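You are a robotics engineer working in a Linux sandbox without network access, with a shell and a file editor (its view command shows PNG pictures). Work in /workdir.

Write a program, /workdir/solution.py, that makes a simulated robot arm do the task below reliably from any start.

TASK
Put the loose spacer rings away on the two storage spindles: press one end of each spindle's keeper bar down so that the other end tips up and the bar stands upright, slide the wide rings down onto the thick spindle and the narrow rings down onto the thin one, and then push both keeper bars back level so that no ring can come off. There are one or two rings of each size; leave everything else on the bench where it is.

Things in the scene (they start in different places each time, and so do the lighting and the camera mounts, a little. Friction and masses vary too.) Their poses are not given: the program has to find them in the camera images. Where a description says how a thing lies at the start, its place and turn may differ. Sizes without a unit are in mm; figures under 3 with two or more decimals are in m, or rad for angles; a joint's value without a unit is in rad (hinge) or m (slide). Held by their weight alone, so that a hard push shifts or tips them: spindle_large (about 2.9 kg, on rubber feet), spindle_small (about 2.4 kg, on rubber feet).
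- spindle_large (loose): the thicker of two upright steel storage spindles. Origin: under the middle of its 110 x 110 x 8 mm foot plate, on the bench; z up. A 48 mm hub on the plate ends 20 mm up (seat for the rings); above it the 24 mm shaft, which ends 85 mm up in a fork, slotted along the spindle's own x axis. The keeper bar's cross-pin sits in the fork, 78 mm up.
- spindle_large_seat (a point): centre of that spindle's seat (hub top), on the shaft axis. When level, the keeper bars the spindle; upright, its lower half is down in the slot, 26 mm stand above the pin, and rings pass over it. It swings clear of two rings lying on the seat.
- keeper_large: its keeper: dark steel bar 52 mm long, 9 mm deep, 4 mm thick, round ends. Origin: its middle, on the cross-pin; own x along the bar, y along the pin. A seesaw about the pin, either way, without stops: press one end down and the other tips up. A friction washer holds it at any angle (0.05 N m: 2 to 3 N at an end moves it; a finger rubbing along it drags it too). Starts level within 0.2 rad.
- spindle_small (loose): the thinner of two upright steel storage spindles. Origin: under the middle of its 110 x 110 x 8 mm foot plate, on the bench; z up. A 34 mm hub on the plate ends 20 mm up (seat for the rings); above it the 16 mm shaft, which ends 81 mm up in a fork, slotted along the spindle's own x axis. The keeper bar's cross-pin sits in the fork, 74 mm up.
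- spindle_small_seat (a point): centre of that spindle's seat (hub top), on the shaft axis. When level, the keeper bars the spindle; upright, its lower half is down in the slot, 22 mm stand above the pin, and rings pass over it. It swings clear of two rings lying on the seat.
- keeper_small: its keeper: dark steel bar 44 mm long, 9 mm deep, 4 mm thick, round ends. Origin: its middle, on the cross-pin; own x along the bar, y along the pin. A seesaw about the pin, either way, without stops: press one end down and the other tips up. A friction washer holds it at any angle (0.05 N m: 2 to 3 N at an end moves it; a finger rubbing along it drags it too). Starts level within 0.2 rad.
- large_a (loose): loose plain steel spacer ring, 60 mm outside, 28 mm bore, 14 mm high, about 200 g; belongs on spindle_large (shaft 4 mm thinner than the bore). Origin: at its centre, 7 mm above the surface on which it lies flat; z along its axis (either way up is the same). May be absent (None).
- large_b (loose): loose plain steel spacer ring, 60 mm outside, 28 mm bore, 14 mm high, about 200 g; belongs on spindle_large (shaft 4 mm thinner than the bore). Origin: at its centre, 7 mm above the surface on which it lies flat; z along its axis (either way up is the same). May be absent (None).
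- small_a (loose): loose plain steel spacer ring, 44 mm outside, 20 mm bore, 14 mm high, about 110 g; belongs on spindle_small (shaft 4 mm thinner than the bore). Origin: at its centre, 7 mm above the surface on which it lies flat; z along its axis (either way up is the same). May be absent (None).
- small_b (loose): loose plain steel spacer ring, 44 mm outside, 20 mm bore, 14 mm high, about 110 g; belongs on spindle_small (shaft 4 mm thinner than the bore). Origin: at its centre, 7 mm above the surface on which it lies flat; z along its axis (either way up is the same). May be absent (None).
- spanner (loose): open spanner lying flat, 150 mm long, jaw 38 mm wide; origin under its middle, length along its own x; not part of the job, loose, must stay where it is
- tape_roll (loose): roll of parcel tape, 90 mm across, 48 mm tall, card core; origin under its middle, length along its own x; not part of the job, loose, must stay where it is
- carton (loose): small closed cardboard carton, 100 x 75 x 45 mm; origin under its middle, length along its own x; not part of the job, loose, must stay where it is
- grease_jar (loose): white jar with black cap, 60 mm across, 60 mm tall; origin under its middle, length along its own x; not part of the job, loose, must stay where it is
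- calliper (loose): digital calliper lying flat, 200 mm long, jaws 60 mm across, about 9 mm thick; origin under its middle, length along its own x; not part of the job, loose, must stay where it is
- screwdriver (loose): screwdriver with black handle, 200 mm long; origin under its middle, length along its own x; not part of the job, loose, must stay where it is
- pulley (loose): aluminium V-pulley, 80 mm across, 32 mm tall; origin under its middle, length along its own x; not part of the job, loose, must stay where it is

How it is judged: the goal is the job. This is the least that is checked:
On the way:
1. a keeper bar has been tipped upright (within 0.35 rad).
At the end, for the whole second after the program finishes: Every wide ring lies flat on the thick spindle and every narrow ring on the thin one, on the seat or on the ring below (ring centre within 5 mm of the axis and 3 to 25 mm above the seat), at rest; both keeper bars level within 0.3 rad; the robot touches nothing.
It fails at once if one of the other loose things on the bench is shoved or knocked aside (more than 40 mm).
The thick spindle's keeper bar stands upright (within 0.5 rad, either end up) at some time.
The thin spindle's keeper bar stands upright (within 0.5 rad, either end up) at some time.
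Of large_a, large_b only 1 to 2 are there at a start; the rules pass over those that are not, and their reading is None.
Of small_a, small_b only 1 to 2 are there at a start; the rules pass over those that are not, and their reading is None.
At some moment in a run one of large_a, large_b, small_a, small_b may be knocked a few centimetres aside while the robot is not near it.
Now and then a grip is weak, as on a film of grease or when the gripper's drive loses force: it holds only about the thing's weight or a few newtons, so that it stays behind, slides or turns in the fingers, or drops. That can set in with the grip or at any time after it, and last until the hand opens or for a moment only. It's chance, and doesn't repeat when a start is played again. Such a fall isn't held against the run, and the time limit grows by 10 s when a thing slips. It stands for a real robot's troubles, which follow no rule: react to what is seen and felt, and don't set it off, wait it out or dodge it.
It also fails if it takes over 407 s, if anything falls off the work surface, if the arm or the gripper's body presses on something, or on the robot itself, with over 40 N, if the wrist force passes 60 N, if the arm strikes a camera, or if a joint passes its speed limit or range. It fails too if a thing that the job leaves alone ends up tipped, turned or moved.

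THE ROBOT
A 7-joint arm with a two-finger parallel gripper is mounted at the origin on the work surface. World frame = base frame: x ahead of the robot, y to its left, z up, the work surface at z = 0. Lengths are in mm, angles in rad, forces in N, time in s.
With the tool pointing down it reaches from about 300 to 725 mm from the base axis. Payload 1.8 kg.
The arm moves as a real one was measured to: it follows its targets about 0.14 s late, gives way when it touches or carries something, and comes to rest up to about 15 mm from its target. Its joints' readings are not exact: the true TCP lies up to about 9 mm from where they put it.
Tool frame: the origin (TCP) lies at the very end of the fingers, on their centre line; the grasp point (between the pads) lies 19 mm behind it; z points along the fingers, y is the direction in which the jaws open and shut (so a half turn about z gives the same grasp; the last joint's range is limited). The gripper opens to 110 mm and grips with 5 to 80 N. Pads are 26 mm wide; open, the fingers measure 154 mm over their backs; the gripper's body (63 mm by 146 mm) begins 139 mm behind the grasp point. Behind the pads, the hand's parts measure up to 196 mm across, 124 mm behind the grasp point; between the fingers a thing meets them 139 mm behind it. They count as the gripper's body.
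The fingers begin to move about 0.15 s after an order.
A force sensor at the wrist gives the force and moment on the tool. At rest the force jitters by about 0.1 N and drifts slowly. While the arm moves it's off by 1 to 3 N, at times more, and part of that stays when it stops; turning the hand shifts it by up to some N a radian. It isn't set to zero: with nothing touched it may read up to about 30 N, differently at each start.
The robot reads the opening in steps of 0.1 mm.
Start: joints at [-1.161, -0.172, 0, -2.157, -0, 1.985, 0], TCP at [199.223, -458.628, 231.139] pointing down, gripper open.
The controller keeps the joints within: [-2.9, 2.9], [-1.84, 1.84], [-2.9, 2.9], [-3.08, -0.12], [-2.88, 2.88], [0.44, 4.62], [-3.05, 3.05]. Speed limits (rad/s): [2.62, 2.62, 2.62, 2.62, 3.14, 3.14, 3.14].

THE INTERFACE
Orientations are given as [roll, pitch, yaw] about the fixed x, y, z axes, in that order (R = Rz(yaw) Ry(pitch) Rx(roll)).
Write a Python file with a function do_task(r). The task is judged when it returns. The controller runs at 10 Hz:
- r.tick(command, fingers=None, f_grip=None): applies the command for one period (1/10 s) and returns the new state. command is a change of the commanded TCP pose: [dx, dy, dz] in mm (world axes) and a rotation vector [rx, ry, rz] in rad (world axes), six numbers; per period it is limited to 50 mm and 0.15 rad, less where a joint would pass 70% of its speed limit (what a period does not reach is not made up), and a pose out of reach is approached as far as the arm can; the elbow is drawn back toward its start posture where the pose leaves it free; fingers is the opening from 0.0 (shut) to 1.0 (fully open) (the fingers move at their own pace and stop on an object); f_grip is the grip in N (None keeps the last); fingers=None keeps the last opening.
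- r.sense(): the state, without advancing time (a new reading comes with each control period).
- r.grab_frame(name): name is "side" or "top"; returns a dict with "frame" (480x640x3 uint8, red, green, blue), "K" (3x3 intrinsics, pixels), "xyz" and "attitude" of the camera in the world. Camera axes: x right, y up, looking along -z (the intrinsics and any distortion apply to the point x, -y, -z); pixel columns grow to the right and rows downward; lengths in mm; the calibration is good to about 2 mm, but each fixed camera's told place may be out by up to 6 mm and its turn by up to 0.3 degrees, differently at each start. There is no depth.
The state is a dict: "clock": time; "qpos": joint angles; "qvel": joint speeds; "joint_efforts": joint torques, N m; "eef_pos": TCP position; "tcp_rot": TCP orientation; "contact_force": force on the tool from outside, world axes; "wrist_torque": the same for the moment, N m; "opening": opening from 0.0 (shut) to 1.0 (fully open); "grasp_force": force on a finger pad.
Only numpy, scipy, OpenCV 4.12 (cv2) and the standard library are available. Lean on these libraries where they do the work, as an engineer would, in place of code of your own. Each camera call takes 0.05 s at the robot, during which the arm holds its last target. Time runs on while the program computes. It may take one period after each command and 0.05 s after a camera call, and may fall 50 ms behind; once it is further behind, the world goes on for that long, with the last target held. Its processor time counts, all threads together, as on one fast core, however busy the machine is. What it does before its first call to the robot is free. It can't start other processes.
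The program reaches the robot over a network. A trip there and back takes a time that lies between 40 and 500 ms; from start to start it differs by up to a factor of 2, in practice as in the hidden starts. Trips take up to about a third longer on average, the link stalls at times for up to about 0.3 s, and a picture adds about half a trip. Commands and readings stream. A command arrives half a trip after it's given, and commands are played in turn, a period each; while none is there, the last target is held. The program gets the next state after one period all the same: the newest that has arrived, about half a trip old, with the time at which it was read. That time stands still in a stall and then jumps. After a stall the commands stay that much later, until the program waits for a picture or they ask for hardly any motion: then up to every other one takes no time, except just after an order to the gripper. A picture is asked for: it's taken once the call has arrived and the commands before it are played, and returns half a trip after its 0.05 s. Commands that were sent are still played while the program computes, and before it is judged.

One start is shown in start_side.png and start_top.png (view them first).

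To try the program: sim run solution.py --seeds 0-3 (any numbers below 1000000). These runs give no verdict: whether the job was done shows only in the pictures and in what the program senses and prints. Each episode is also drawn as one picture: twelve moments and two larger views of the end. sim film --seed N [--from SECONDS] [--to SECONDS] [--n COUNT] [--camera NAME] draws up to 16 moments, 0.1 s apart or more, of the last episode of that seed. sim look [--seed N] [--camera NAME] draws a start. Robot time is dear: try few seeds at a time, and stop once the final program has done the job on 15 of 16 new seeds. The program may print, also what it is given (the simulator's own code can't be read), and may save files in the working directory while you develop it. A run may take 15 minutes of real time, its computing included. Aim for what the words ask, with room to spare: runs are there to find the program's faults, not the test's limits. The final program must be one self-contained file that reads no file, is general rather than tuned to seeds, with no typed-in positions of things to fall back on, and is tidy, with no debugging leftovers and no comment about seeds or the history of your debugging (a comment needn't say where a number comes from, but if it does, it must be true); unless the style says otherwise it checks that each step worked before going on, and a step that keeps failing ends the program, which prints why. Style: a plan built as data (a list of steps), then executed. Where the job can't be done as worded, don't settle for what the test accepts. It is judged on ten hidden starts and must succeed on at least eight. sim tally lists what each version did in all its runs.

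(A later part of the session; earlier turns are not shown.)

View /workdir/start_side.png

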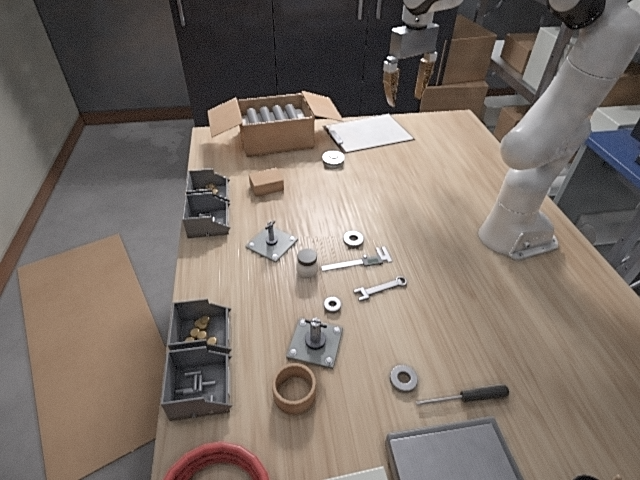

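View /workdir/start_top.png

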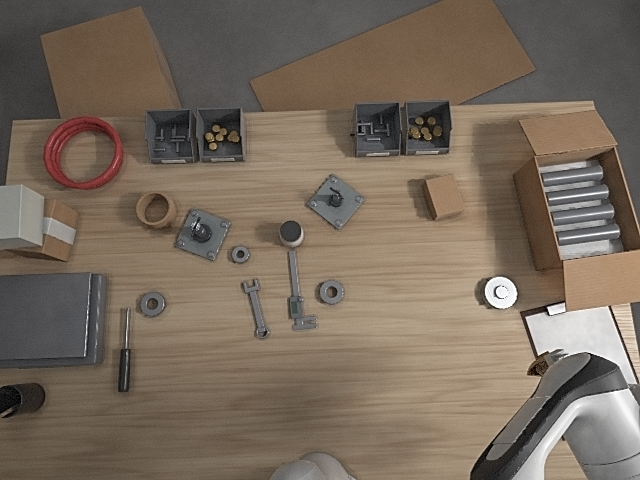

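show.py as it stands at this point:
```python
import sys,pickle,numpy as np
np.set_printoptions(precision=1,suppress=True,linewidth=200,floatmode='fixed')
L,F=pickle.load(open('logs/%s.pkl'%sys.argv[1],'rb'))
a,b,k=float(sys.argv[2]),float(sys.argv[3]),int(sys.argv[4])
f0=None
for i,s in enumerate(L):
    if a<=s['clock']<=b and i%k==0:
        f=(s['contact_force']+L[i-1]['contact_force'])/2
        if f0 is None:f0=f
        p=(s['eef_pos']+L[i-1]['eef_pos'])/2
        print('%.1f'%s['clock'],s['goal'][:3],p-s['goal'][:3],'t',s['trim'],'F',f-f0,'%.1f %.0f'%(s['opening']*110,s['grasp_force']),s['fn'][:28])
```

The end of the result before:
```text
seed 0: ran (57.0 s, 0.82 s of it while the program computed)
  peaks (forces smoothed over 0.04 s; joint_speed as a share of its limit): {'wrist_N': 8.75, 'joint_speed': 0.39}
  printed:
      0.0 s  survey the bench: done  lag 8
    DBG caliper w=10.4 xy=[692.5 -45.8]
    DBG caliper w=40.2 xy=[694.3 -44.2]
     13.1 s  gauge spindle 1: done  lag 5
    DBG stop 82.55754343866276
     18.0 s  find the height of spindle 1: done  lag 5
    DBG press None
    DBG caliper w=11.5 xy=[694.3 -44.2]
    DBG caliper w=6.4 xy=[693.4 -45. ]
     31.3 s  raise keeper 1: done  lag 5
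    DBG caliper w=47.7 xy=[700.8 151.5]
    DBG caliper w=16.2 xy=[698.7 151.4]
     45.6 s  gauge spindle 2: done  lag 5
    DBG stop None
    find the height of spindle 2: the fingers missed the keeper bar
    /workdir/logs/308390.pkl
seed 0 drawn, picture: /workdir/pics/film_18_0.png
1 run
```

```bash
cd /workdir; python3 show.py 308390 13 58 2; sim film --seed 0 --from 50 --to 57 --n 4 --camera side
```

```text
13.0 [694.3 -44.2  62.0] [-2.0  3.8 -1.3] t [-2.6  1.3  3.2] F [0.0 0.0 0.0] 82.1 0 release<caliper<gauge
13.2 [694.3 -44.2  70.5] [-1.4  4.4 -9.7] t [-2.6  1.3  3.2] F [-0.6  0.1  0.4] 95.8 0 move<find_height<execute
13.4 [694.3 -44.2  96.0] [ -1.2   3.9 -35.2] t [-2.6  1.3  3.2] F [0.2 0.4 0.4] 96.0 0 move<find_height<execute
13.6 [694.3 -44.2  96.0] [ -0.2   3.5 -32.9] t [-2.3  0.2  3.2] F [ 0.1  0.6 -1.2] 84.9 0 settle<find_height<execute
13.8 [694.3 -44.2  96.0] [  1.0   3.6 -16.1] t [-2.4 -1.0  3.2] F [-0.6  0.2  0.6] 74.1 0 settle<find_height<execute
14.0 [694.3 -44.2  96.0] [ 2.5  3.3 -1.6] t [-3.4 -1.7  3.2] F [-0.5 -0.0  1.5] 74.0 0 settle<find_height<execute
14.2 [694.3 -44.2  96.0] [ 1.8  1.8 -0.3] t [-4.1 -2.0  3.2] F [0.2 0.0 0.5] 74.0 0 settle<find_height<execute
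14.4 [694.3 -44.2  96.0] [ 0.4  0.5 -1.1] t [-3.9 -2.1  3.5] F [-0.1  0.2  0.1] 74.0 0 move<press_both_ends<find_he
14.6 [694.3 -44.2  96.0] [-0.5  0.2 -1.4] t [-3.8 -2.1  3.7] F [-0.3  0.5  0.6] 74.0 0 settle<press_both_ends<find_
14.8 [694.3 -44.2  96.0] [-0.9  0.1 -1.3] t [-3.6 -2.1  3.7] F [0.3 0.2 0.3] 62.5 0 settle<press_both_ends<find_
15.0 [694.3 -44.2  94.0] [-0.9 -0.0  1.0] t [-3.3 -2.1  3.7] F [-0.4 -0.3 -0.1] 26.4 0 lower<press_both_ends<find_h
15.2 [694.3 -44.2  92.0] [-1.0  0.1  3.1] t [-3.1 -2.1  3.7] F [-0.0  0.4  0.5] 25.1 0 lower<press_both_ends<find_h
15.4 [694.3 -44.2  90.0] [-1.5  0.1  4.5] t [-2.8 -2.1  3.7] F [-0.4  0.3  0.2] 24.9 0 lower<press_both_ends<find_h
15.6 [694.3 -44.2  88.0] [-2.2  0.1  5.2] t [-2.3 -2.2  3.7] F [-0.1  0.2  0.3] 24.9 0 lower<press_both_ends<find_h
15.8 [694.3 -44.2  86.0] [-2.6  0.1  5.8] t [-1.5 -2.2  3.7] F [0.2 0.2 0.2] 24.9 0 lower<press_both_ends<find_h
16.0 [694.3 -44.2  84.0] [-2.9  0.2  5.9] t [-0.8 -2.2  3.7] F [ 0.2  0.6 -0.1] 24.9 0 lower<press_both_ends<find_h
16.2 [694.3 -44.2  82.0] [-2.7  0.1  6.1] t [-0.2 -2.3  3.7] F [0.1 0.1 0.2] 24.9 0 lower<press_both_ends<find_h
16.4 [694.3 -44.2  80.0] [-2.3 -0.1  6.3] t [ 0.4 -2.3  3.7] F [-0.3 -0.4  1.1] 25.1 0 lower<press_both_ends<find_h
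16.6 [694.3 -44.2  78.0] [-1.3 -0.1  7.5] t [ 0.7 -2.2  3.7] F [-0.6  0.3  2.0] 25.1 1 lower<press_both_ends<find_h
16.8 [694.3 -44.2  76.0] [-0.3  0.0  9.0] t [ 0.7 -2.2  3.7] F [-0.2  0.5  2.8] 25.1 1 lower<press_both_ends<find_h
17.0 [694.3 -44.2  74.0] [ 0.4 -0.0 10.6] t [ 0.5 -2.2  3.7] F [-0.7  0.0  3.7] 25.1 2 lower<press_both_ends<find_h
17.2 [694.3 -44.2  72.0] [ 0.9 -0.2 12.2] t [ 0.5 -2.2  3.7] F [-0.9  0.2  4.1] 25.1 2 lower<press_both_ends<find_h
17.4 [694.3 -44.2  70.0] [ 0.8 -0.5 13.3] t [ 0.5 -2.2  3.7] F [-1.4  0.1  5.0] 25.1 3 lower<press_both_ends<find_h
17.6 [694.3 -44.2  68.0] [ 0.9 -0.6 15.0] t [ 0.5 -2.2  3.7] F [-1.6  0.1  5.4] 25.1 4 lower<press_both_ends<find_h
17.8 [694.3 -44.2  66.0] [ 1.0 -0.7 16.9] t [ 0.5 -2.2  3.7] F [-1.6  0.4  7.0] 25.1 4 lower<press_both_ends<find_h
18.0 [694.3 -44.2  88.6] [ 1.1 -1.0 -5.8] t [ 0.5 -2.2  3.7] F [-1.6  1.4  7.8] 25.1 4 move<find_height<execute
18.2 [687.5 -50.1  89.1] [ 8.0  5.4 -6.5] t [ 0.5 -2.2  3.7] F [-2.8 -0.3  8.1] 25.1 4 move<raise_keeper<execute
18.4 [687.5 -50.1  89.1] [ 8.9  4.7 -3.5] t [ 0.5 -2.2  3.7] F [-0.1  0.2  1.0] 25.1 0 settle<raise_keeper<execute
18.6 [687.5 -50.1  89.1] [ 8.5  2.9 -1.4] t [ 0.5 -2.2  3.7] F [0.2 0.3 0.5] 41.1 0 settle<raise_keeper<execute
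18.8 [687.5 -50.1  89.1] [ 6.4  0.1 -1.3] t [ 0.5 -2.2  4.4] F [-0.1 -0.0  0.6] 41.9 0 settle<raise_keeper<execute
19.0 [687.5 -50.1  89.1] [ 5.1 -0.6 -1.1] t [-2.6 -2.1  4.7] F [0.7 0.0 0.1] 42.0 0 settle<raise_keeper<execute
19.2 [687.5 -50.1  89.1] [ 4.4 -0.7 -0.7] t [-3.5 -1.8  4.7] F [0.3 0.1 0.9] 42.0 0 settle<raise_keeper<execute
19.4 [687.5 -50.1  89.1] [ 3.2 -0.7 -0.4] t [-3.5 -1.7  4.8] F [0.4 0.0 0.2] 42.0 0 settle<raise_keeper<execute
19.6 [687.5 -50.1  89.1] [ 1.7 -0.5 -0.2] t [-4.2 -1.6  4.9] F [1.0 0.3 0.5] 42.0 0 settle<raise_keeper<execute
19.8 [687.5 -50.1  89.1] [ 0.6 -0.2 -0.1] t [-4.5 -1.5  4.9] F [-0.1  0.0  0.5] 42.0 0 settle<raise_keeper<execute
20.0 [687.5 -50.1  87.1] [-0.3 -0.0  2.1] t [-4.2 -1.5  4.9] F [-0.7  0.1  0.2] 42.0 0 lower<raise_keeper<execute
20.2 [687.5 -50.1  83.1] [-1.0  0.1  6.3] t [-4.2 -1.5  4.9] F [-0.3 -0.0  0.2] 42.0 0 lower<raise_keeper<execute
20.4 [687.5 -50.1  79.1] [-1.7  0.2 10.1] t [-4.2 -1.5  4.9] F [1.0 0.2 0.4] 42.0 0 lower<raise_keeper<execute
20.6 [687.5 -50.1  75.1] [-2.7  0.3 11.9] t [-4.2 -1.5  4.9] F [-0.3 -0.1 -0.1] 42.0 0 lower<raise_keeper<execute
20.8 [687.5 -50.1  71.1] [-3.4  0.3 12.4] t [-4.2 -1.5  4.9] F [-0.5 -0.2  1.6] 42.0 1 lower<raise_keeper<execute
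21.0 [687.5 -50.1  69.1] [-3.0 -0.0 13.5] t [-4.2 -1.5  4.9] F [-0.6  0.1  3.4] 42.0 2 lower<raise_keeper<execute
21.2 [687.5 -50.1  69.1] [-2.8 -0.0 12.7] t [-4.2 -1.5  4.9] F [-0.6  0.3  4.7] 42.0 2 lower<raise_keeper<execute
21.4 [687.5 -50.1  69.1] [-2.4  0.4 11.1] t [-4.2 -1.5  4.9] F [-0.1  0.5  4.6] 42.0 2 lower<raise_keeper<execute
21.6 [687.5 -50.1  69.1] [-2.0  0.5 10.1] t [-4.2 -1.5  4.9] F [-0.6  0.7  4.3] 42.0 2 lower<raise_keeper<execute
21.8 [687.0 -50.6  66.6] [-1.0  1.2 12.1] t [-4.2 -1.5  4.9] F [-0.3  0.4  4.0] 42.0 2 move<raise_keeper<execute
22.0 [685.7 -51.7  61.1] [ 0.6  2.4 17.1] t [-4.2 -1.5  4.9] F [0.2 0.6 4.2] 42.0 2 move<raise_keeper<execute
22.1 [684.7 -52.6  56.7] [ 1.8  3.2 21.2] t [-4.2 -1.5  4.9] F [-0.6  0.5  4.3] 42.0 2 move<raise_keeper<execute
22.4 [684.5 -52.7  56.1] [ 2.0  3.6 19.7] t [-4.2 -1.5  4.9] F [-0.3  0.6  4.0] 42.0 2 wait<raise_keeper<execute
22.6 [684.5 -52.7  56.1] [ 1.1  2.6 14.2] t [-4.2 -1.5  4.9] F [0.4 1.9 4.1] 42.0 2 wait<raise_keeper<execute
22.8 [689.4 -48.5  56.1] [-3.7 -1.3  9.8] t [-4.2 -1.5  4.9] F [1.4 1.7 2.3] 42.0 1 move<caliper<raise_keeper
23.0 [694.3 -44.2  56.1] [-8.7 -5.4  6.7] t [-4.2 -1.5  4.9] F [0.7 1.7 1.8] 42.0 0 settle<caliper<raise_keeper
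23.2 [694.3 -44.2  56.1] [-8.7 -5.0  5.0] t [-4.2 -1.5  1.8] F [0.4 1.2 1.3] 41.7 0 settle<caliper<raise_keeper
23.4 [694.3 -44.2  56.1] [-7.6 -2.9  3.8] t [-4.2 -1.5  1.0] F [-0.3  0.3  0.6] 40.1 0 settle<caliper<raise_keeper
23.6 [694.3 -44.2  56.1] [-6.2 -1.2  2.1] t [-2.1 -1.0  1.2] F [ 0.0  0.4 -0.1] 40.0 0 settle<caliper<raise_keeper
23.8 [694.3 -44.2  56.1] [-6.1 -0.8 -0.3] t [-0.1 -0.7  1.1] F [-0.5 -0.1  0.2] 40.0 0 settle<caliper<raise_keeper
24.0 [694.3 -44.2  56.1] [-5.0 -0.4 -1.6] t [ 0.8 -0.8  1.4] F [-0.6  0.2 -0.1] 40.0 0 settle<caliper<raise_keeper
24.1 [694.3 -44.2  56.1] [-3.7  0.0 -1.7] t [ 1.1 -0.9  2.1] F [ 1.1  0.9 -0.3] 40.0 0 settle<caliper<raise_keeper
24.4 [694.3 -44.2  56.1] [-1.4  0.3 -1.9] t [ 1.6 -0.9  2.4] F [-0.4 -0.2  0.5] 40.0 0 settle<caliper<raise_keeper
24.6 [694.3 -44.2  56.1] [ 1.3  1.1 -2.5] t [ 1.4 -1.1  2.9] F [-1.0  0.3  0.2] 40.0 0 settle<caliper<raise_keeper
24.8 [694.3 -44.2  56.1] [ 2.1  0.4 -2.1] t [ 0.4 -1.4  3.7] F [-0.2  0.3  0.1] 40.0 0 settle<caliper<raise_keeper
25.0 [694.3 -44.2  56.1] [ 2.9  0.2 -1.8] t [-0.3 -1.3  4.0] F [-0.5  0.3 -0.1] 40.0 0 settle<caliper<raise_keeper
25.2 [694.3 -44.2  56.1] [ 3.2 -0.2 -1.4] t [-0.9 -1.2  4.2] F [0.3 0.1 0.1] 40.0 0 settle<caliper<raise_keeper
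25.4 [694.3 -44.2  56.1] [ 3.2 -0.5 -1.1] t [-1.8 -1.2  4.6] F [-0.7  0.4  0.4] 40.0 0 settle<caliper<raise_keeper
25.6 [694.3 -44.2  56.1] [ 2.9 -0.6 -0.8] t [-2.6 -1.0  4.7] F [-0.7  0.1  0.2] 40.0 0 settle<caliper<raise_keeper
25.8 [694.3 -44.2  56.1] [ 2.5 -0.6 -0.5] t [-3.1 -0.8  4.8] F [-0.2  0.4  0.3] 40.0 0 settle<caliper<raise_keeper
26.0 [694.3 -44.2  56.1] [ 1.9 -0.5 -0.2] t [-3.5 -0.7  4.9] F [-0.1  0.2  0.5] 40.0 0 settle<caliper<raise_keeper
26.2 [694.3 -44.2  56.1] [ 1.1 -0.4 -0.0] t [-3.8 -0.7  4.9] F [-1.2 -0.1  0.0] 40.0 0 close_on<caliper<raise_keepe
26.4 [694.3 -44.2  56.1] [ 0.4 -0.3  0.2] t [-3.8 -0.7  4.9] F [ 0.1  0.3 -0.0] 40.0 0 close_on<caliper<raise_keepe
26.6 [694.3 -44.2  56.1] [-0.3 -0.1  0.3] t [-3.8 -0.7  4.9] F [0.3 0.2 0.5] 40.0 0 close_on<caliper<raise_keepe
26.8 [694.1 -44.4  56.1] [-0.2  0.5  0.3] t [-3.8 -0.7  4.9] F [ 0.2 -0.0  0.2] 11.5 8 close_on<caliper<raise_keepe
26.9 [694.2 -44.3  56.1] [-0.1  0.3  0.4] t [-3.8 -0.7  4.9] F [-0.6  0.5  0.6] 11.5 8 close_on<caliper<raise_keepe
27.2 [694.3 -44.2  56.1] [-0.3  0.3  0.4] t [-3.8 -0.7  4.9] F [ 0.7  0.3 -0.1] 11.5 8 close_on<caliper<raise_keepe
27.4 [694.3 -44.2  56.1] [-0.2  0.3  0.4] t [-3.8 -0.7  4.9] F [ 0.1 -0.0  0.3] 11.5 8 release<caliper<raise_keeper
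27.6 [694.3 -44.2  56.1] [-0.2  0.3  0.4] t [-3.8 -0.7  4.9] F [ 0.1  0.7 -0.2] 11.5 8 release<caliper<raise_keeper
27.8 [694.3 -44.2  56.1] [-0.2  0.3  0.4] t [-3.8 -0.7  4.9] F [-0.0 -0.0  0.7] 11.8 5 release<caliper<raise_keeper
28.0 [694.3 -44.2  56.1] [-0.6  0.2  0.3] t [-3.8 -0.7  4.9] F [-1.2  0.2  0.2] 39.5 0 release<caliper<raise_keeper
28.2 [694.3 -44.2  80.1] [ -0.9   0.0 -23.6] t [-3.8 -0.7  4.9] F [0.1 0.2 0.5] 40.0 0 move<caliper<raise_keeper
28.4 [694.3 -44.2  88.1] [ -1.2   0.1 -31.6] t [-3.8 -0.7  4.9] F [-0.6  0.3  0.4] 40.0 0 settle<caliper<raise_keeper
28.4 [694.3 -44.2  88.1] [ -1.5  -0.2 -31.5] t [-3.5 -0.7  4.9] F [-1.4 -0.3  0.9] 40.0 0 settle<caliper<raise_keeper
28.8 [694.3 -44.2  88.1] [  0.3  -0.4 -17.4] t [-3.3 -0.7  4.9] F [ 0.1 -0.0 -0.6] 40.0 0 settle<caliper<raise_keeper
29.0 [694.3 -44.2  88.1] [ 0.6 -1.0 -0.1] t [-3.8 -0.2  4.9] F [0.1 0.2 1.6] 40.0 0 settle<caliper<raise_keeper
29.2 [694.3 -44.2  88.1] [ 0.1 -0.3  1.9] t [-4.0 -0.1  4.3] F [ 0.4 -0.3  0.2] 40.0 0 settle<caliper<raise_keeper
29.4 [694.3 -44.2  88.1] [-0.8 -0.0  1.0] t [-3.9 -0.2  3.9] F [-0.2  0.1  0.6] 40.0 0 close_on<caliper<raise_keepe
29.6 [694.3 -44.2  88.1] [-1.3  0.3  0.6] t [-3.9 -0.2  3.9] F [-0.4  0.8 -0.3] 40.0 0 close_on<caliper<raise_keepe
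29.8 [694.3 -44.2  88.1] [-1.7  0.4  0.4] t [-3.9 -0.2  3.9] F [0.0 0.8 0.2] 40.0 0 close_on<caliper<raise_keepe
30.0 [693.6 -44.8  88.1] [-1.5  1.0 -0.0] t [-3.9 -0.2  3.9] F [ 0.3  1.2 -0.6] 6.4 10 close_on<caliper<raise_keepe
30.1 [693.4 -45.0  88.1] [-1.1  1.6 -0.2] t [-3.9 -0.2  3.9] F [-1.4 -1.1  2.2] 6.4 10 close_on<caliper<raise_keepe
30.4 [693.5 -44.9  88.1] [-1.4  1.3 -0.1] t [-3.9 -0.2  3.9] F [ 0.4  0.2 -0.1] 6.4 10 close_on<caliper<raise_keepe
30.6 [693.4 -45.0  88.1] [-1.3  1.4 -0.1] t [-3.9 -0.2  3.9] F [ 0.7  0.7 -0.5] 6.4 10 release<caliper<raise_keeper
30.8 [693.4 -45.0  88.1] [-1.3  1.4 -0.2] t [-3.9 -0.2  3.9] F [0.0 0.6 0.3] 6.4 10 release<caliper<raise_keeper
31.0 [693.4 -45.0  88.1] [-1.3  1.4 -0.1] t [-3.9 -0.2  3.9] F [-0.1  0.4  0.5] 5.5 20 release<caliper<raise_keeper
31.2 [693.4 -45.0  88.1] [-1.3  1.4 -0.3] t [-3.9 -0.2  3.9] F [ 0.1 -0.0  0.3] 37.0 0 release<caliper<raise_keeper
31.4 [693.4 -45.0  94.2] [-1.6  0.8 -6.5] t [-3.9 -0.2  3.9] F [-0.0  0.1  0.2] 40.0 0 move<travel<gauge
31.6 [693.4 -45.0 123.9] [ -1.7   0.7 -36.2] t [-3.9 -0.2  3.9] F [0.1 0.4 0.6] 40.0 0 move<travel<gauge
31.8 [693.4 -45.0 130.0] [ -1.8   0.7 -42.3] t [-3.9 -0.2  3.9] F [0.1 0.4 0.3] 40.0 0 wait<travel<gauge
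32.0 [694.1 -41.1 130.0] [ -1.9  -2.9 -40.7] t [-3.9 -0.2  3.9] F [ 0.5  0.7 -0.3] 54.2 0 move<travel<gauge
32.2 [698.5 -12.0 130.0] [ -5.8 -32.3 -24.2] t [-3.9 -0.2  3.9] F [-0.1  0.3 -0.2] 94.9 0 move<travel<gauge
32.4 [703.2  37.6 130.0] [ -9.4 -82.0  -3.8] t [-3.9 -0.2  3.9] F [ 0.1 -0.1  0.8] 96.0 0 move<travel<gauge
32.6 [704.3  92.3 130.0] [ -10.6 -135.0    1.6] t [-3.9 -0.2  3.9] F [ 0.2 -0.8  1.0] 96.0 0 move<travel<gauge
32.8 [702.3 134.3 130.0] [  -8.1 -160.2    1.5] t [-3.9 -0.2  3.9] F [ 0.4 -1.3  1.2] 96.0 0 move<travel<gauge
33.0 [700.8 150.0 130.0] [  -5.9 -125.3    1.6] t [-3.9 -0.2  3.9] F [-0.7 -0.8 -0.1] 96.0 0 move<travel<gauge
33.2 [700.8 150.0 130.0] [ -5.8 -71.4   1.8] t [-3.9 -0.2  3.4] F [0.6 1.4 0.8] 96.0 0 settle<gauge<execute
33.4 [700.8 150.0 130.0] [ -7.7 -18.9   1.4] t [-3.9 -0.2  2.8] F [-0.3  0.2  1.2] 96.0 0 settle<gauge<execute
33.6 [700.8 150.0 130.0] [-9.1  1.8  1.0] t [-3.9 -0.2  2.7] F [-1.4  1.1  0.4] 96.0 0 settle<gauge<execute
33.8 [700.8 150.0 130.0] [-7.9  2.7  0.8] t [ 0.8 -1.7  2.6] F [-1.0 -0.4  0.3] 96.0 0 settle<gauge<execute
34.0 [700.8 150.0 130.0] [-5.6 -0.5  0.0] t [ 2.0 -1.8  2.4] F [-1.0 -0.8  0.9] 96.0 0 settle<gauge<execute
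34.2 [700.8 150.0 130.0] [-4.3 -1.8 -0.8] t [ 1.6 -0.4  2.7] F [-2.0 -0.5  0.1] 96.0 0 settle<gauge<execute
34.4 [700.8 150.0  98.0] [-2.0 -3.0 31.0] t [2.1 0.1 2.9] F [-1.4 -0.6 -0.2] 96.0 0 move<caliper<gauge
34.6 [700.8 150.0  66.1] [ 0.5 -4.7 62.8] t [2.1 0.1 2.9] F [-1.8 -0.4  0.4] 96.0 0 move<caliper<gauge
34.8 [700.8 150.0  66.1] [ 1.7 -3.2 61.8] t [1.6 1.3 2.9] F [-1.1 -0.4  1.0] 96.0 0 settle<caliper<gauge
35.0 [700.8 150.0  66.1] [ 2.6 -1.1 50.4] t [0.9 1.8 2.9] F [-0.9  0.4  1.3] 96.0 0 settle<caliper<gauge
35.2 [700.8 150.0  66.1] [ 2.8 -2.5 14.5] t [-0.1  1.5  2.9] F [-0.0 -0.6 -0.3] 96.0 0 settle<caliper<gauge
35.4 [700.8 150.0  66.1] [ 0.2 -3.7 -5.0] t [-0.0  2.9  3.0] F [-1.3 -0.9 -0.3] 96.0 0 settle<caliper<gauge
35.6 [700.8 150.0  66.1] [ 1.9 -0.1 -3.3] t [0.2 3.7 5.4] F [-0.8 -0.3  0.3] 96.0 0 settle<caliper<gauge
35.8 [700.8 150.0  66.1] [ 2.6  0.5 -1.9] t [-1.0  2.5  5.5] F [-0.9 -0.3  0.0] 96.0 0 settle<caliper<gauge
36.0 [700.8 150.0  66.1] [ 2.6  0.6 -1.5] t [-1.9  2.3  5.1] F [-1.2 -0.6  0.6] 96.0 0 settle<caliper<gauge
36.2 [700.8 150.0  66.1] [ 3.0  2.2 -0.6] t [-2.2  2.4  5.7] F [-1.6 -0.4  0.2] 96.0 0 settle<caliper<gauge
36.4 [700.8 150.0  66.1] [3.0 1.8 0.4] t [-3.0  1.5  5.8] F [-1.0 -0.7  0.2] 96.0 0 settle<caliper<gauge
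36.6 [700.8 150.0  66.1] [2.5 1.1 0.4] t [-3.8  1.1  5.3] F [-0.7 -0.7  0.2] 96.0 0 settle<caliper<gauge
36.8 [700.8 150.0  66.1] [1.8 1.2 0.6] t [-4.1  1.2  5.2] F [-0.6 -0.6  0.1] 96.0 0 settle<caliper<gauge
37.0 [700.8 150.0  66.1] [1.2 1.0 0.9] t [-4.3  0.9  5.2] F [-0.1  0.4  0.2] 96.0 0 close_on<caliper<gauge
37.2 [700.8 150.0  66.1] [0.3 0.1 0.8] t [-4.3  0.9  5.2] F [-0.5 -0.6  0.2] 96.0 0 close_on<caliper<gauge
37.4 [700.8 150.0  66.1] [-0.6 -0.2  0.7] t [-4.3  0.9  5.2] F [-1.0 -0.9  0.2] 96.0 0 close_on<caliper<gauge
37.6 [700.8 150.0  66.1] [-1.2 -0.1  0.7] t [-4.3  0.9  5.2] F [-0.7 -0.6  0.1] 76.2 0 close_on<caliper<gauge
37.8 [700.8 150.7  66.1] [-1.6  0.8  0.9] t [-4.3  0.9  5.2] F [-0.6 -0.4  0.2] 47.7 5 close_on<caliper<gauge
38.0 [700.8 151.4  66.1] [-1.5  0.1  0.8] t [-4.3  0.9  5.2] F [-1.1 -1.0  1.2] 47.7 5 close_on<caliper<gauge
38.2 [700.8 151.5  66.1] [-1.6 -0.2  0.9] t [-4.3  0.9  5.2] F [-0.5  0.2  0.0] 47.7 5 release<caliper<gauge
38.4 [700.8 151.5  66.1] [-1.6 -0.3  1.0] t [-4.3  0.9  5.2] F [-0.0  0.7 -0.5] 47.7 5 release<caliper<gauge
38.6 [700.8 151.5  66.1] [-1.6 -0.2  0.9] t [-4.3  0.9  5.2] F [-0.3  0.3 -0.5] 45.2 20 release<caliper<gauge
38.8 [700.8 151.5  66.1] [-1.5 -0.1  0.8] t [-4.3  0.9  5.2] F [-0.5 -1.0  1.0] 54.3 0 release<caliper<gauge
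39.0 [700.8 151.5  66.1] [-1.5 -0.9  0.8] t [-4.3  0.9  5.2] F [-0.2  0.3  0.0] 95.4 0 release<caliper<gauge
39.2 [700.8 151.5  66.1] [-1.9 -0.6  0.8] t [-4.3  0.9  5.2] F [-1.5 -0.2  0.1] 96.0 0 move<caliper<gauge
39.4 [700.8 151.5  66.1] [-1.8 -0.3  0.8] t [-4.3  0.9  5.2] F [-1.2  0.1  0.2] 96.0 0 move<caliper<gauge
39.6 [700.8 151.5  66.1] [-1.8 -0.1  0.7] t [-4.3  0.9  5.2] F [-1.2 -0.5  0.2] 96.0 0 move<caliper<gauge
39.8 [700.8 151.5  66.1] [-1.8  1.1  0.4] t [-4.3  0.9  5.2] F [-0.9 -0.7 -0.2] 96.0 0 move<caliper<gauge
40.0 [700.8 151.5  66.1] [-1.9  1.4  0.4] t [-4.3  0.9  5.2] F [-0.9 -0.3  0.6] 96.0 0 move<caliper<gauge
40.2 [700.8 151.5  66.1] [-2.3  3.4  0.5] t [-4.3  0.9  5.2] F [-0.9 -0.7  0.5] 96.0 0 move<caliper<gauge
40.4 [700.8 151.5  66.1] [-2.3  4.5  0.9] t [-4.3  0.9  5.2] F [-1.1 -0.6 -0.0] 96.0 0 move<caliper<gauge
40.6 [700.8 151.5  66.1] [-1.8  3.9  1.6] t [-4.3  0.9  5.2] F [-0.5 -1.9  0.8] 96.0 0 move<caliper<gauge
40.8 [700.8 151.5  66.1] [-1.0  3.7  2.8] t [-4.3  0.9  5.2] F [-1.3 -1.8  0.9] 96.0 0 move<caliper<gauge
41.0 [700.8 151.5  66.1] [-0.7  4.0  3.7] t [-4.3  0.9  5.2] F [-0.6 -1.3  0.2] 96.0 0 settle<caliper<gauge
41.2 [700.8 151.5  66.1] [-0.7  4.2  4.3] t [-4.3  0.9  3.2] F [-1.3 -1.7  0.6] 96.0 0 settle<caliper<gauge
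41.4 [700.8 151.5  66.1] [-0.7  4.4  4.4] t [-4.1 -0.4  2.0] F [-0.1 -1.5 -0.0] 96.0 0 settle<caliper<gauge
41.6 [700.8 151.5  66.1] [-1.5  4.6  2.8] t [-3.8 -2.1  1.5] F [-0.6 -2.3  0.5] 96.0 0 settle<caliper<gauge
41.8 [700.8 151.5  66.1] [-2.9  2.6  0.2] t [-3.0 -2.7  1.5] F [-0.7 -1.8  0.2] 96.0 0 settle<caliper<gauge
42.0 [700.8 151.5  66.1] [-2.9 -0.3 -1.3] t [-2.1 -2.2  2.0] F [-0.5 -2.0  0.4] 96.0 0 settle<caliper<gauge
42.2 [700.8 151.5  66.1] [-2.4 -3.5 -2.3] t [-1.6 -1.3  2.6] F [-0.6 -1.8  0.8] 96.0 0 settle<caliper<gauge
42.4 [700.8 151.5  66.1] [-1.8 -4.8 -2.8] t [-1.3  0.1  3.3] F [-0.6 -2.2  0.2] 96.0 0 settle<caliper<gauge
42.6 [700.8 151.5  66.1] [-1.0 -4.4 -2.6] t [-1.0  1.3  4.0] F [-0.9 -2.2  0.3] 96.0 0 settle<caliper<gauge
42.8 [700.8 151.5  66.1] [-0.3 -3.9 -2.2] t [-0.9  2.1  4.5] F [-0.2 -1.7  0.2] 96.0 0 settle<caliper<gauge
43.0 [700.8 151.5  66.1] [ 0.4 -2.2 -1.5] t [-1.1  2.6  4.8] F [-0.5 -1.5  0.0] 96.0 0 settle<caliper<gauge
43.2 [700.8 151.5  66.1] [ 0.8 -1.1 -0.9] t [-1.3  2.8  5.0] F [-0.5 -2.0  0.4] 96.0 0 settle<caliper<gauge
43.4 [700.8 151.5  66.1] [ 1.1  0.1 -0.4] t [-1.6  2.7  5.1] F [-0.7 -2.1  0.5] 96.0 0 close_on<caliper<gauge
43.6 [700.8 151.5  66.1] [1.4 1.0 0.0] t [-1.6  2.7  5.1] F [-0.2 -1.8  0.4] 96.0 0 close_on<caliper<gauge
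43.8 [700.8 151.5  66.1] [1.4 1.2 0.3] t [-1.6  2.7  5.1] F [-0.5 -1.8  0.4] 96.0 0 close_on<caliper<gauge
44.0 [701.6 151.6  66.1] [0.5 1.2 0.4] t [-1.6  2.7  5.1] F [-0.5 -2.2  0.6] 76.2 0 close_on<caliper<gauge
44.2 [702.1 151.6  66.1] [-1.7  1.1  0.3] t [-1.6  2.7  5.1] F [-0.3 -1.5 -1.7] 16.2 5 close_on<caliper<gauge
44.4 [699.7 151.5  66.1] [-1.0  1.4 -0.0] t [-1.6  2.7  5.1] F [-1.6 -1.6 -0.4] 16.2 5 close_on<caliper<gauge
44.6 [698.9 151.4  66.1] [-0.2  1.4 -0.1] t [-1.6  2.7  5.1] F [-1.4 -1.9  0.2] 16.2 5 close_on<caliper<gauge
44.8 [698.8 151.4  66.1] [-0.2  1.3 -0.0] t [-1.6  2.7  5.1] F [-0.9 -0.8 -0.7] 16.2 5 release<caliper<gauge
45.0 [698.8 151.4  66.1] [-0.2  1.5 -0.1] t [-1.6  2.7  5.1] F [-0.8 -1.7  0.2] 16.2 5 release<caliper<gauge
45.2 [698.8 151.4  66.1] [-0.1  1.5 -0.1] t [-1.6  2.7  5.1] F [-1.5 -2.2  0.6] 14.9 20 release<caliper<gauge
45.4 [698.8 151.4  66.1] [-0.1  2.1 -0.1] t [-1.6  2.7  5.1] F [-0.5 -1.8  0.1] 70.3 0 release<caliper<gauge
45.6 [698.8 151.4  66.1] [0.5 1.2 0.4] t [-1.6  2.7  5.1] F [-0.2 -2.7  0.4] 94.3 0 release<caliper<gauge
45.8 [698.8 151.4  67.1] [ 0.8  0.9 -0.4] t [-1.6  2.7  5.1] F [-0.8 -2.0  0.5] 96.0 0 move<find_height<execute
46.0 [698.8 151.4  70.1] [ 0.8  1.2 -3.3] t [-1.6  2.7  5.1] F [-0.5 -2.0  0.1] 96.0 0 move<find_height<execute
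46.2 [698.8 151.4  74.7] [ 0.8  1.7 -7.9] t [-1.6  2.7  5.1] F [-0.9 -2.6  0.2] 96.0 0 move<find_height<execute
46.4 [698.8 151.4  80.4] [  1.1   1.4 -13.9] t [-1.6  2.7  5.1] F [-0.3 -1.4 -0.4] 82.3 0 move<find_height<execute
46.6 [698.7 151.4  86.6] [  1.5  -0.3 -20.1] t [-1.6  2.7  5.1] F [-0.1 -1.8 -0.3] 82.0 0 move<find_height<execute
46.8 [698.7 151.4  92.7] [  2.2  -0.2 -24.0] t [-1.6  2.7  5.1] F [-2.1 -1.3  0.6] 82.0 0 move<find_height<execute
47.0 [698.7 151.4  97.9] [  2.4   0.2 -23.9] t [-1.6  2.7  5.1] F [-0.9 -1.1  0.5] 82.0 0 move<find_height<execute
47.2 [698.7 151.4 101.8] [  2.2   0.1 -21.1] t [-1.6  2.7  5.1] F [-0.4 -1.3 -0.1] 82.0 0 move<find_height<execute
47.4 [698.7 151.4 103.8] [  2.2  -0.2 -16.8] t [-1.6  2.7  5.1] F [ 0.0 -0.4  0.7] 82.0 0 move<find_height<execute
47.6 [698.7 151.4 104.1] [  2.3  -0.4 -11.7] t [-1.6  2.7  5.1] F [-1.6 -1.3 -0.3] 82.0 0 settle<find_height<execute
47.8 [698.7 151.4 104.1] [ 2.5 -0.6 -7.1] t [-1.6  2.7  5.1] F [-0.5  0.1 -0.0] 82.0 0 settle<find_height<execute
48.0 [698.7 151.4 104.1] [ 2.6 -0.7 -4.7] t [-2.3  2.9  8.2] F [-0.0  0.1  0.4] 82.0 0 settle<find_height<execute
48.2 [698.7 151.4 104.1] [ 2.2  0.9 -2.7] t [-3.2  3.0  8.7] F [-0.7 -0.4 -0.2] 82.0 0 settle<find_height<execute
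48.4 [698.7 151.4 104.1] [ 2.5  1.9 -0.3] t [-3.6  2.3  7.9] F [-0.5 -0.6  0.1] 82.0 0 settle<find_height<execute
48.6 [698.7 151.4 104.1] [2.2 3.5 1.3] t [-3.7  1.9  7.7] F [-0.4 -0.9  0.3] 82.0 0 settle<press_both_ends<find_
48.8 [698.7 151.4 104.1] [1.6 5.2 2.6] t [-4.4  0.4  7.7] F [-0.7 -0.9  0.2] 82.0 0 settle<press_both_ends<find_
49.0 [698.7 151.4 104.1] [0.8 5.3 2.7] t [-4.6 -1.3  7.7] F [-0.1 -1.1  0.7] 82.0 0 settle<press_both_ends<find_
49.2 [698.7 151.4 104.1] [0.2 4.6 2.6] t [-4.5 -2.2  7.7] F [-0.8  0.5  0.5] 38.0 0 settle<press_both_ends<find_
49.4 [698.7 151.4 104.1] [-0.4  3.8  2.6] t [-4.4 -2.9  7.7] F [-0.2  0.3  0.8] 33.1 0 settle<press_both_ends<find_
49.6 [698.7 151.4 104.1] [-1.0  2.3  2.7] t [-4.2 -3.6  7.7] F [-1.1  0.1  0.7] 33.0 0 settle<press_both_ends<find_
49.8 [698.7 151.4 104.1] [-1.4  0.6  2.8] t [-3.8 -3.7  7.7] F [-0.2 -0.4  0.8] 33.0 0 settle<press_both_ends<find_
50.0 [698.7 151.4 104.1] [-1.8 -0.4  2.9] t [-3.4 -3.4  7.7] F [-0.6 -0.1  0.4] 33.0 0 settle<press_both_ends<find_
50.2 [698.7 151.4 104.1] [-2.0 -0.8  3.0] t [-2.9 -3.2  7.7] F [-0.7  0.3  0.5] 33.0 0 settle<press_both_ends<find_
50.4 [698.7 151.4 104.1] [-2.1 -1.6  3.1] t [-2.4 -3.0  7.7] F [-1.0 -0.3  0.2] 33.0 0 settle<press_both_ends<find_
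50.6 [698.7 151.4 104.1] [-2.1 -1.5  3.2] t [-1.8 -2.4  7.7] F [-1.1 -0.4  0.3] 33.0 0 settle<press_both_ends<find_
50.7 [698.7 151.4 104.1] [-1.9 -1.5  3.3] t [-1.4 -2.2  7.7] F [-1.4 -1.2  0.9] 33.0 0 settle<press_both_ends<find_
51.0 [698.7 151.4 104.1] [-1.7 -0.8  3.3] t [-1.0 -1.9  7.7] F [-1.3 -0.1  0.1] 33.0 0 settle<press_both_ends<find_
51.2 [698.7 151.4 104.1] [-1.2 -0.5  3.3] t [-0.7 -1.9  7.7] F [-0.8 -0.0  0.2] 33.0 0 settle<press_both_ends<find_
51.4 [698.7 151.4 104.1] [-0.8 -0.0  3.3] t [-0.5 -1.9  7.7] F [-0.5 -0.1  0.3] 33.0 0 settle<press_both_ends<find_
51.6 [698.7 151.4 103.1] [-0.4 -0.0  4.3] t [-0.5 -1.9  7.7] F [-1.1 -0.2  0.3] 33.0 0 lower<press_both_ends<find_h
51.8 [698.7 151.4 101.1] [0.1 0.1 6.3] t [-0.5 -1.9  7.7] F [-1.3 -0.6  0.3] 33.0 0 lower<press_both_ends<find_h
52.0 [698.7 151.4  99.1] [0.5 0.1 8.3] t [-0.7 -1.9  7.7] F [-1.5 -0.4  0.1] 33.0 0 lower<press_both_ends<find_h
52.2 [698.7 151.4  97.1] [ 0.5 -0.0  9.9] t [-0.9 -2.0  7.7] F [-1.3 -0.1  0.5] 33.0 0 lower<press_both_ends<find_h
52.4 [698.7 151.4  95.1] [ 0.1 -0.1 10.9] t [-0.9 -1.9  7.7] F [-1.0 -0.6  0.6] 33.0 0 lower<press_both_ends<find_h
52.6 [698.7 151.4  93.1] [-0.5 -0.4 11.0] t [-0.7 -1.9  7.7] F [-1.0 -1.0  0.6] 33.0 0 lower<press_both_ends<find_h
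52.8 [698.7 151.4  91.1] [-0.9 -0.4 11.2] t [-0.5 -1.7  7.7] F [-0.5 -0.2  0.4] 33.0 0 lower<press_both_ends<find_h
53.0 [698.7 151.4  89.1] [-1.2 -0.5 11.2] t [-0.2 -1.6  7.7] F [-1.1 -0.7  0.7] 33.0 0 lower<press_both_ends<find_h
53.2 [698.7 151.4  87.1] [-1.3 -0.5 11.4] t [ 0.2 -1.5  7.7] F [-0.7 -0.2  0.6] 33.0 0 lower<press_both_ends<find_h
53.4 [698.7 151.4  85.1] [-1.3 -0.5 11.4] t [ 0.5 -1.4  7.7] F [-1.0 -0.1  0.6] 33.0 0 lower<press_both_ends<find_h
53.6 [698.7 151.4  83.1] [-1.2 -0.3 11.7] t [ 0.8 -1.3  7.7] F [-1.2 -0.3  0.2] 33.0 0 lower<press_both_ends<find_h
53.8 [698.7 151.4  81.1] [-0.9 -0.4 11.5] t [ 1.0 -1.2  7.7] F [-1.6 -0.8  0.7] 33.0 0 lower<press_both_ends<find_h
54.0 [698.7 151.4  79.1] [-0.3 -0.5 12.5] t [ 1.1 -1.1  7.7] F [-1.4 -0.5  1.8] 33.0 1 lower<press_both_ends<find_h
54.2 [698.7 151.4  77.1] [ 0.5 -0.9 13.8] t [ 0.9 -0.9  7.7] F [-0.9 -0.8  2.6] 33.0 1 lower<press_both_ends<find_h
54.4 [698.7 151.4  75.1] [ 0.8 -1.0 15.2] t [ 0.7 -0.6  7.7] F [-1.4 -0.5  2.9] 33.0 1 lower<press_both_ends<find_h
54.6 [698.7 151.4  74.1] [ 1.0 -0.5 15.2] t [ 0.5 -0.4  7.7] F [-1.5 -0.5  3.4] 33.0 1 lower<press_both_ends<find_h
54.8 [698.7 151.4  74.1] [ 1.0  0.0 14.0] t [ 0.5 -0.4  7.7] F [-2.0 -0.9  3.9] 33.0 2 lower<press_both_ends<find_h
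55.0 [698.7 151.4  74.1] [ 1.3  0.0 13.4] t [ 0.5 -0.4  7.7] F [-1.8 -1.1  4.8] 33.0 3 lower<press_both_ends<find_h
55.2 [698.7 151.4  74.1] [ 1.4 -0.1 13.3] t [ 0.5 -0.4  7.7] F [-1.6 -0.7  5.0] 33.0 2 lower<press_both_ends<find_h
picture: /workdir/pics/part_1_0.png
```

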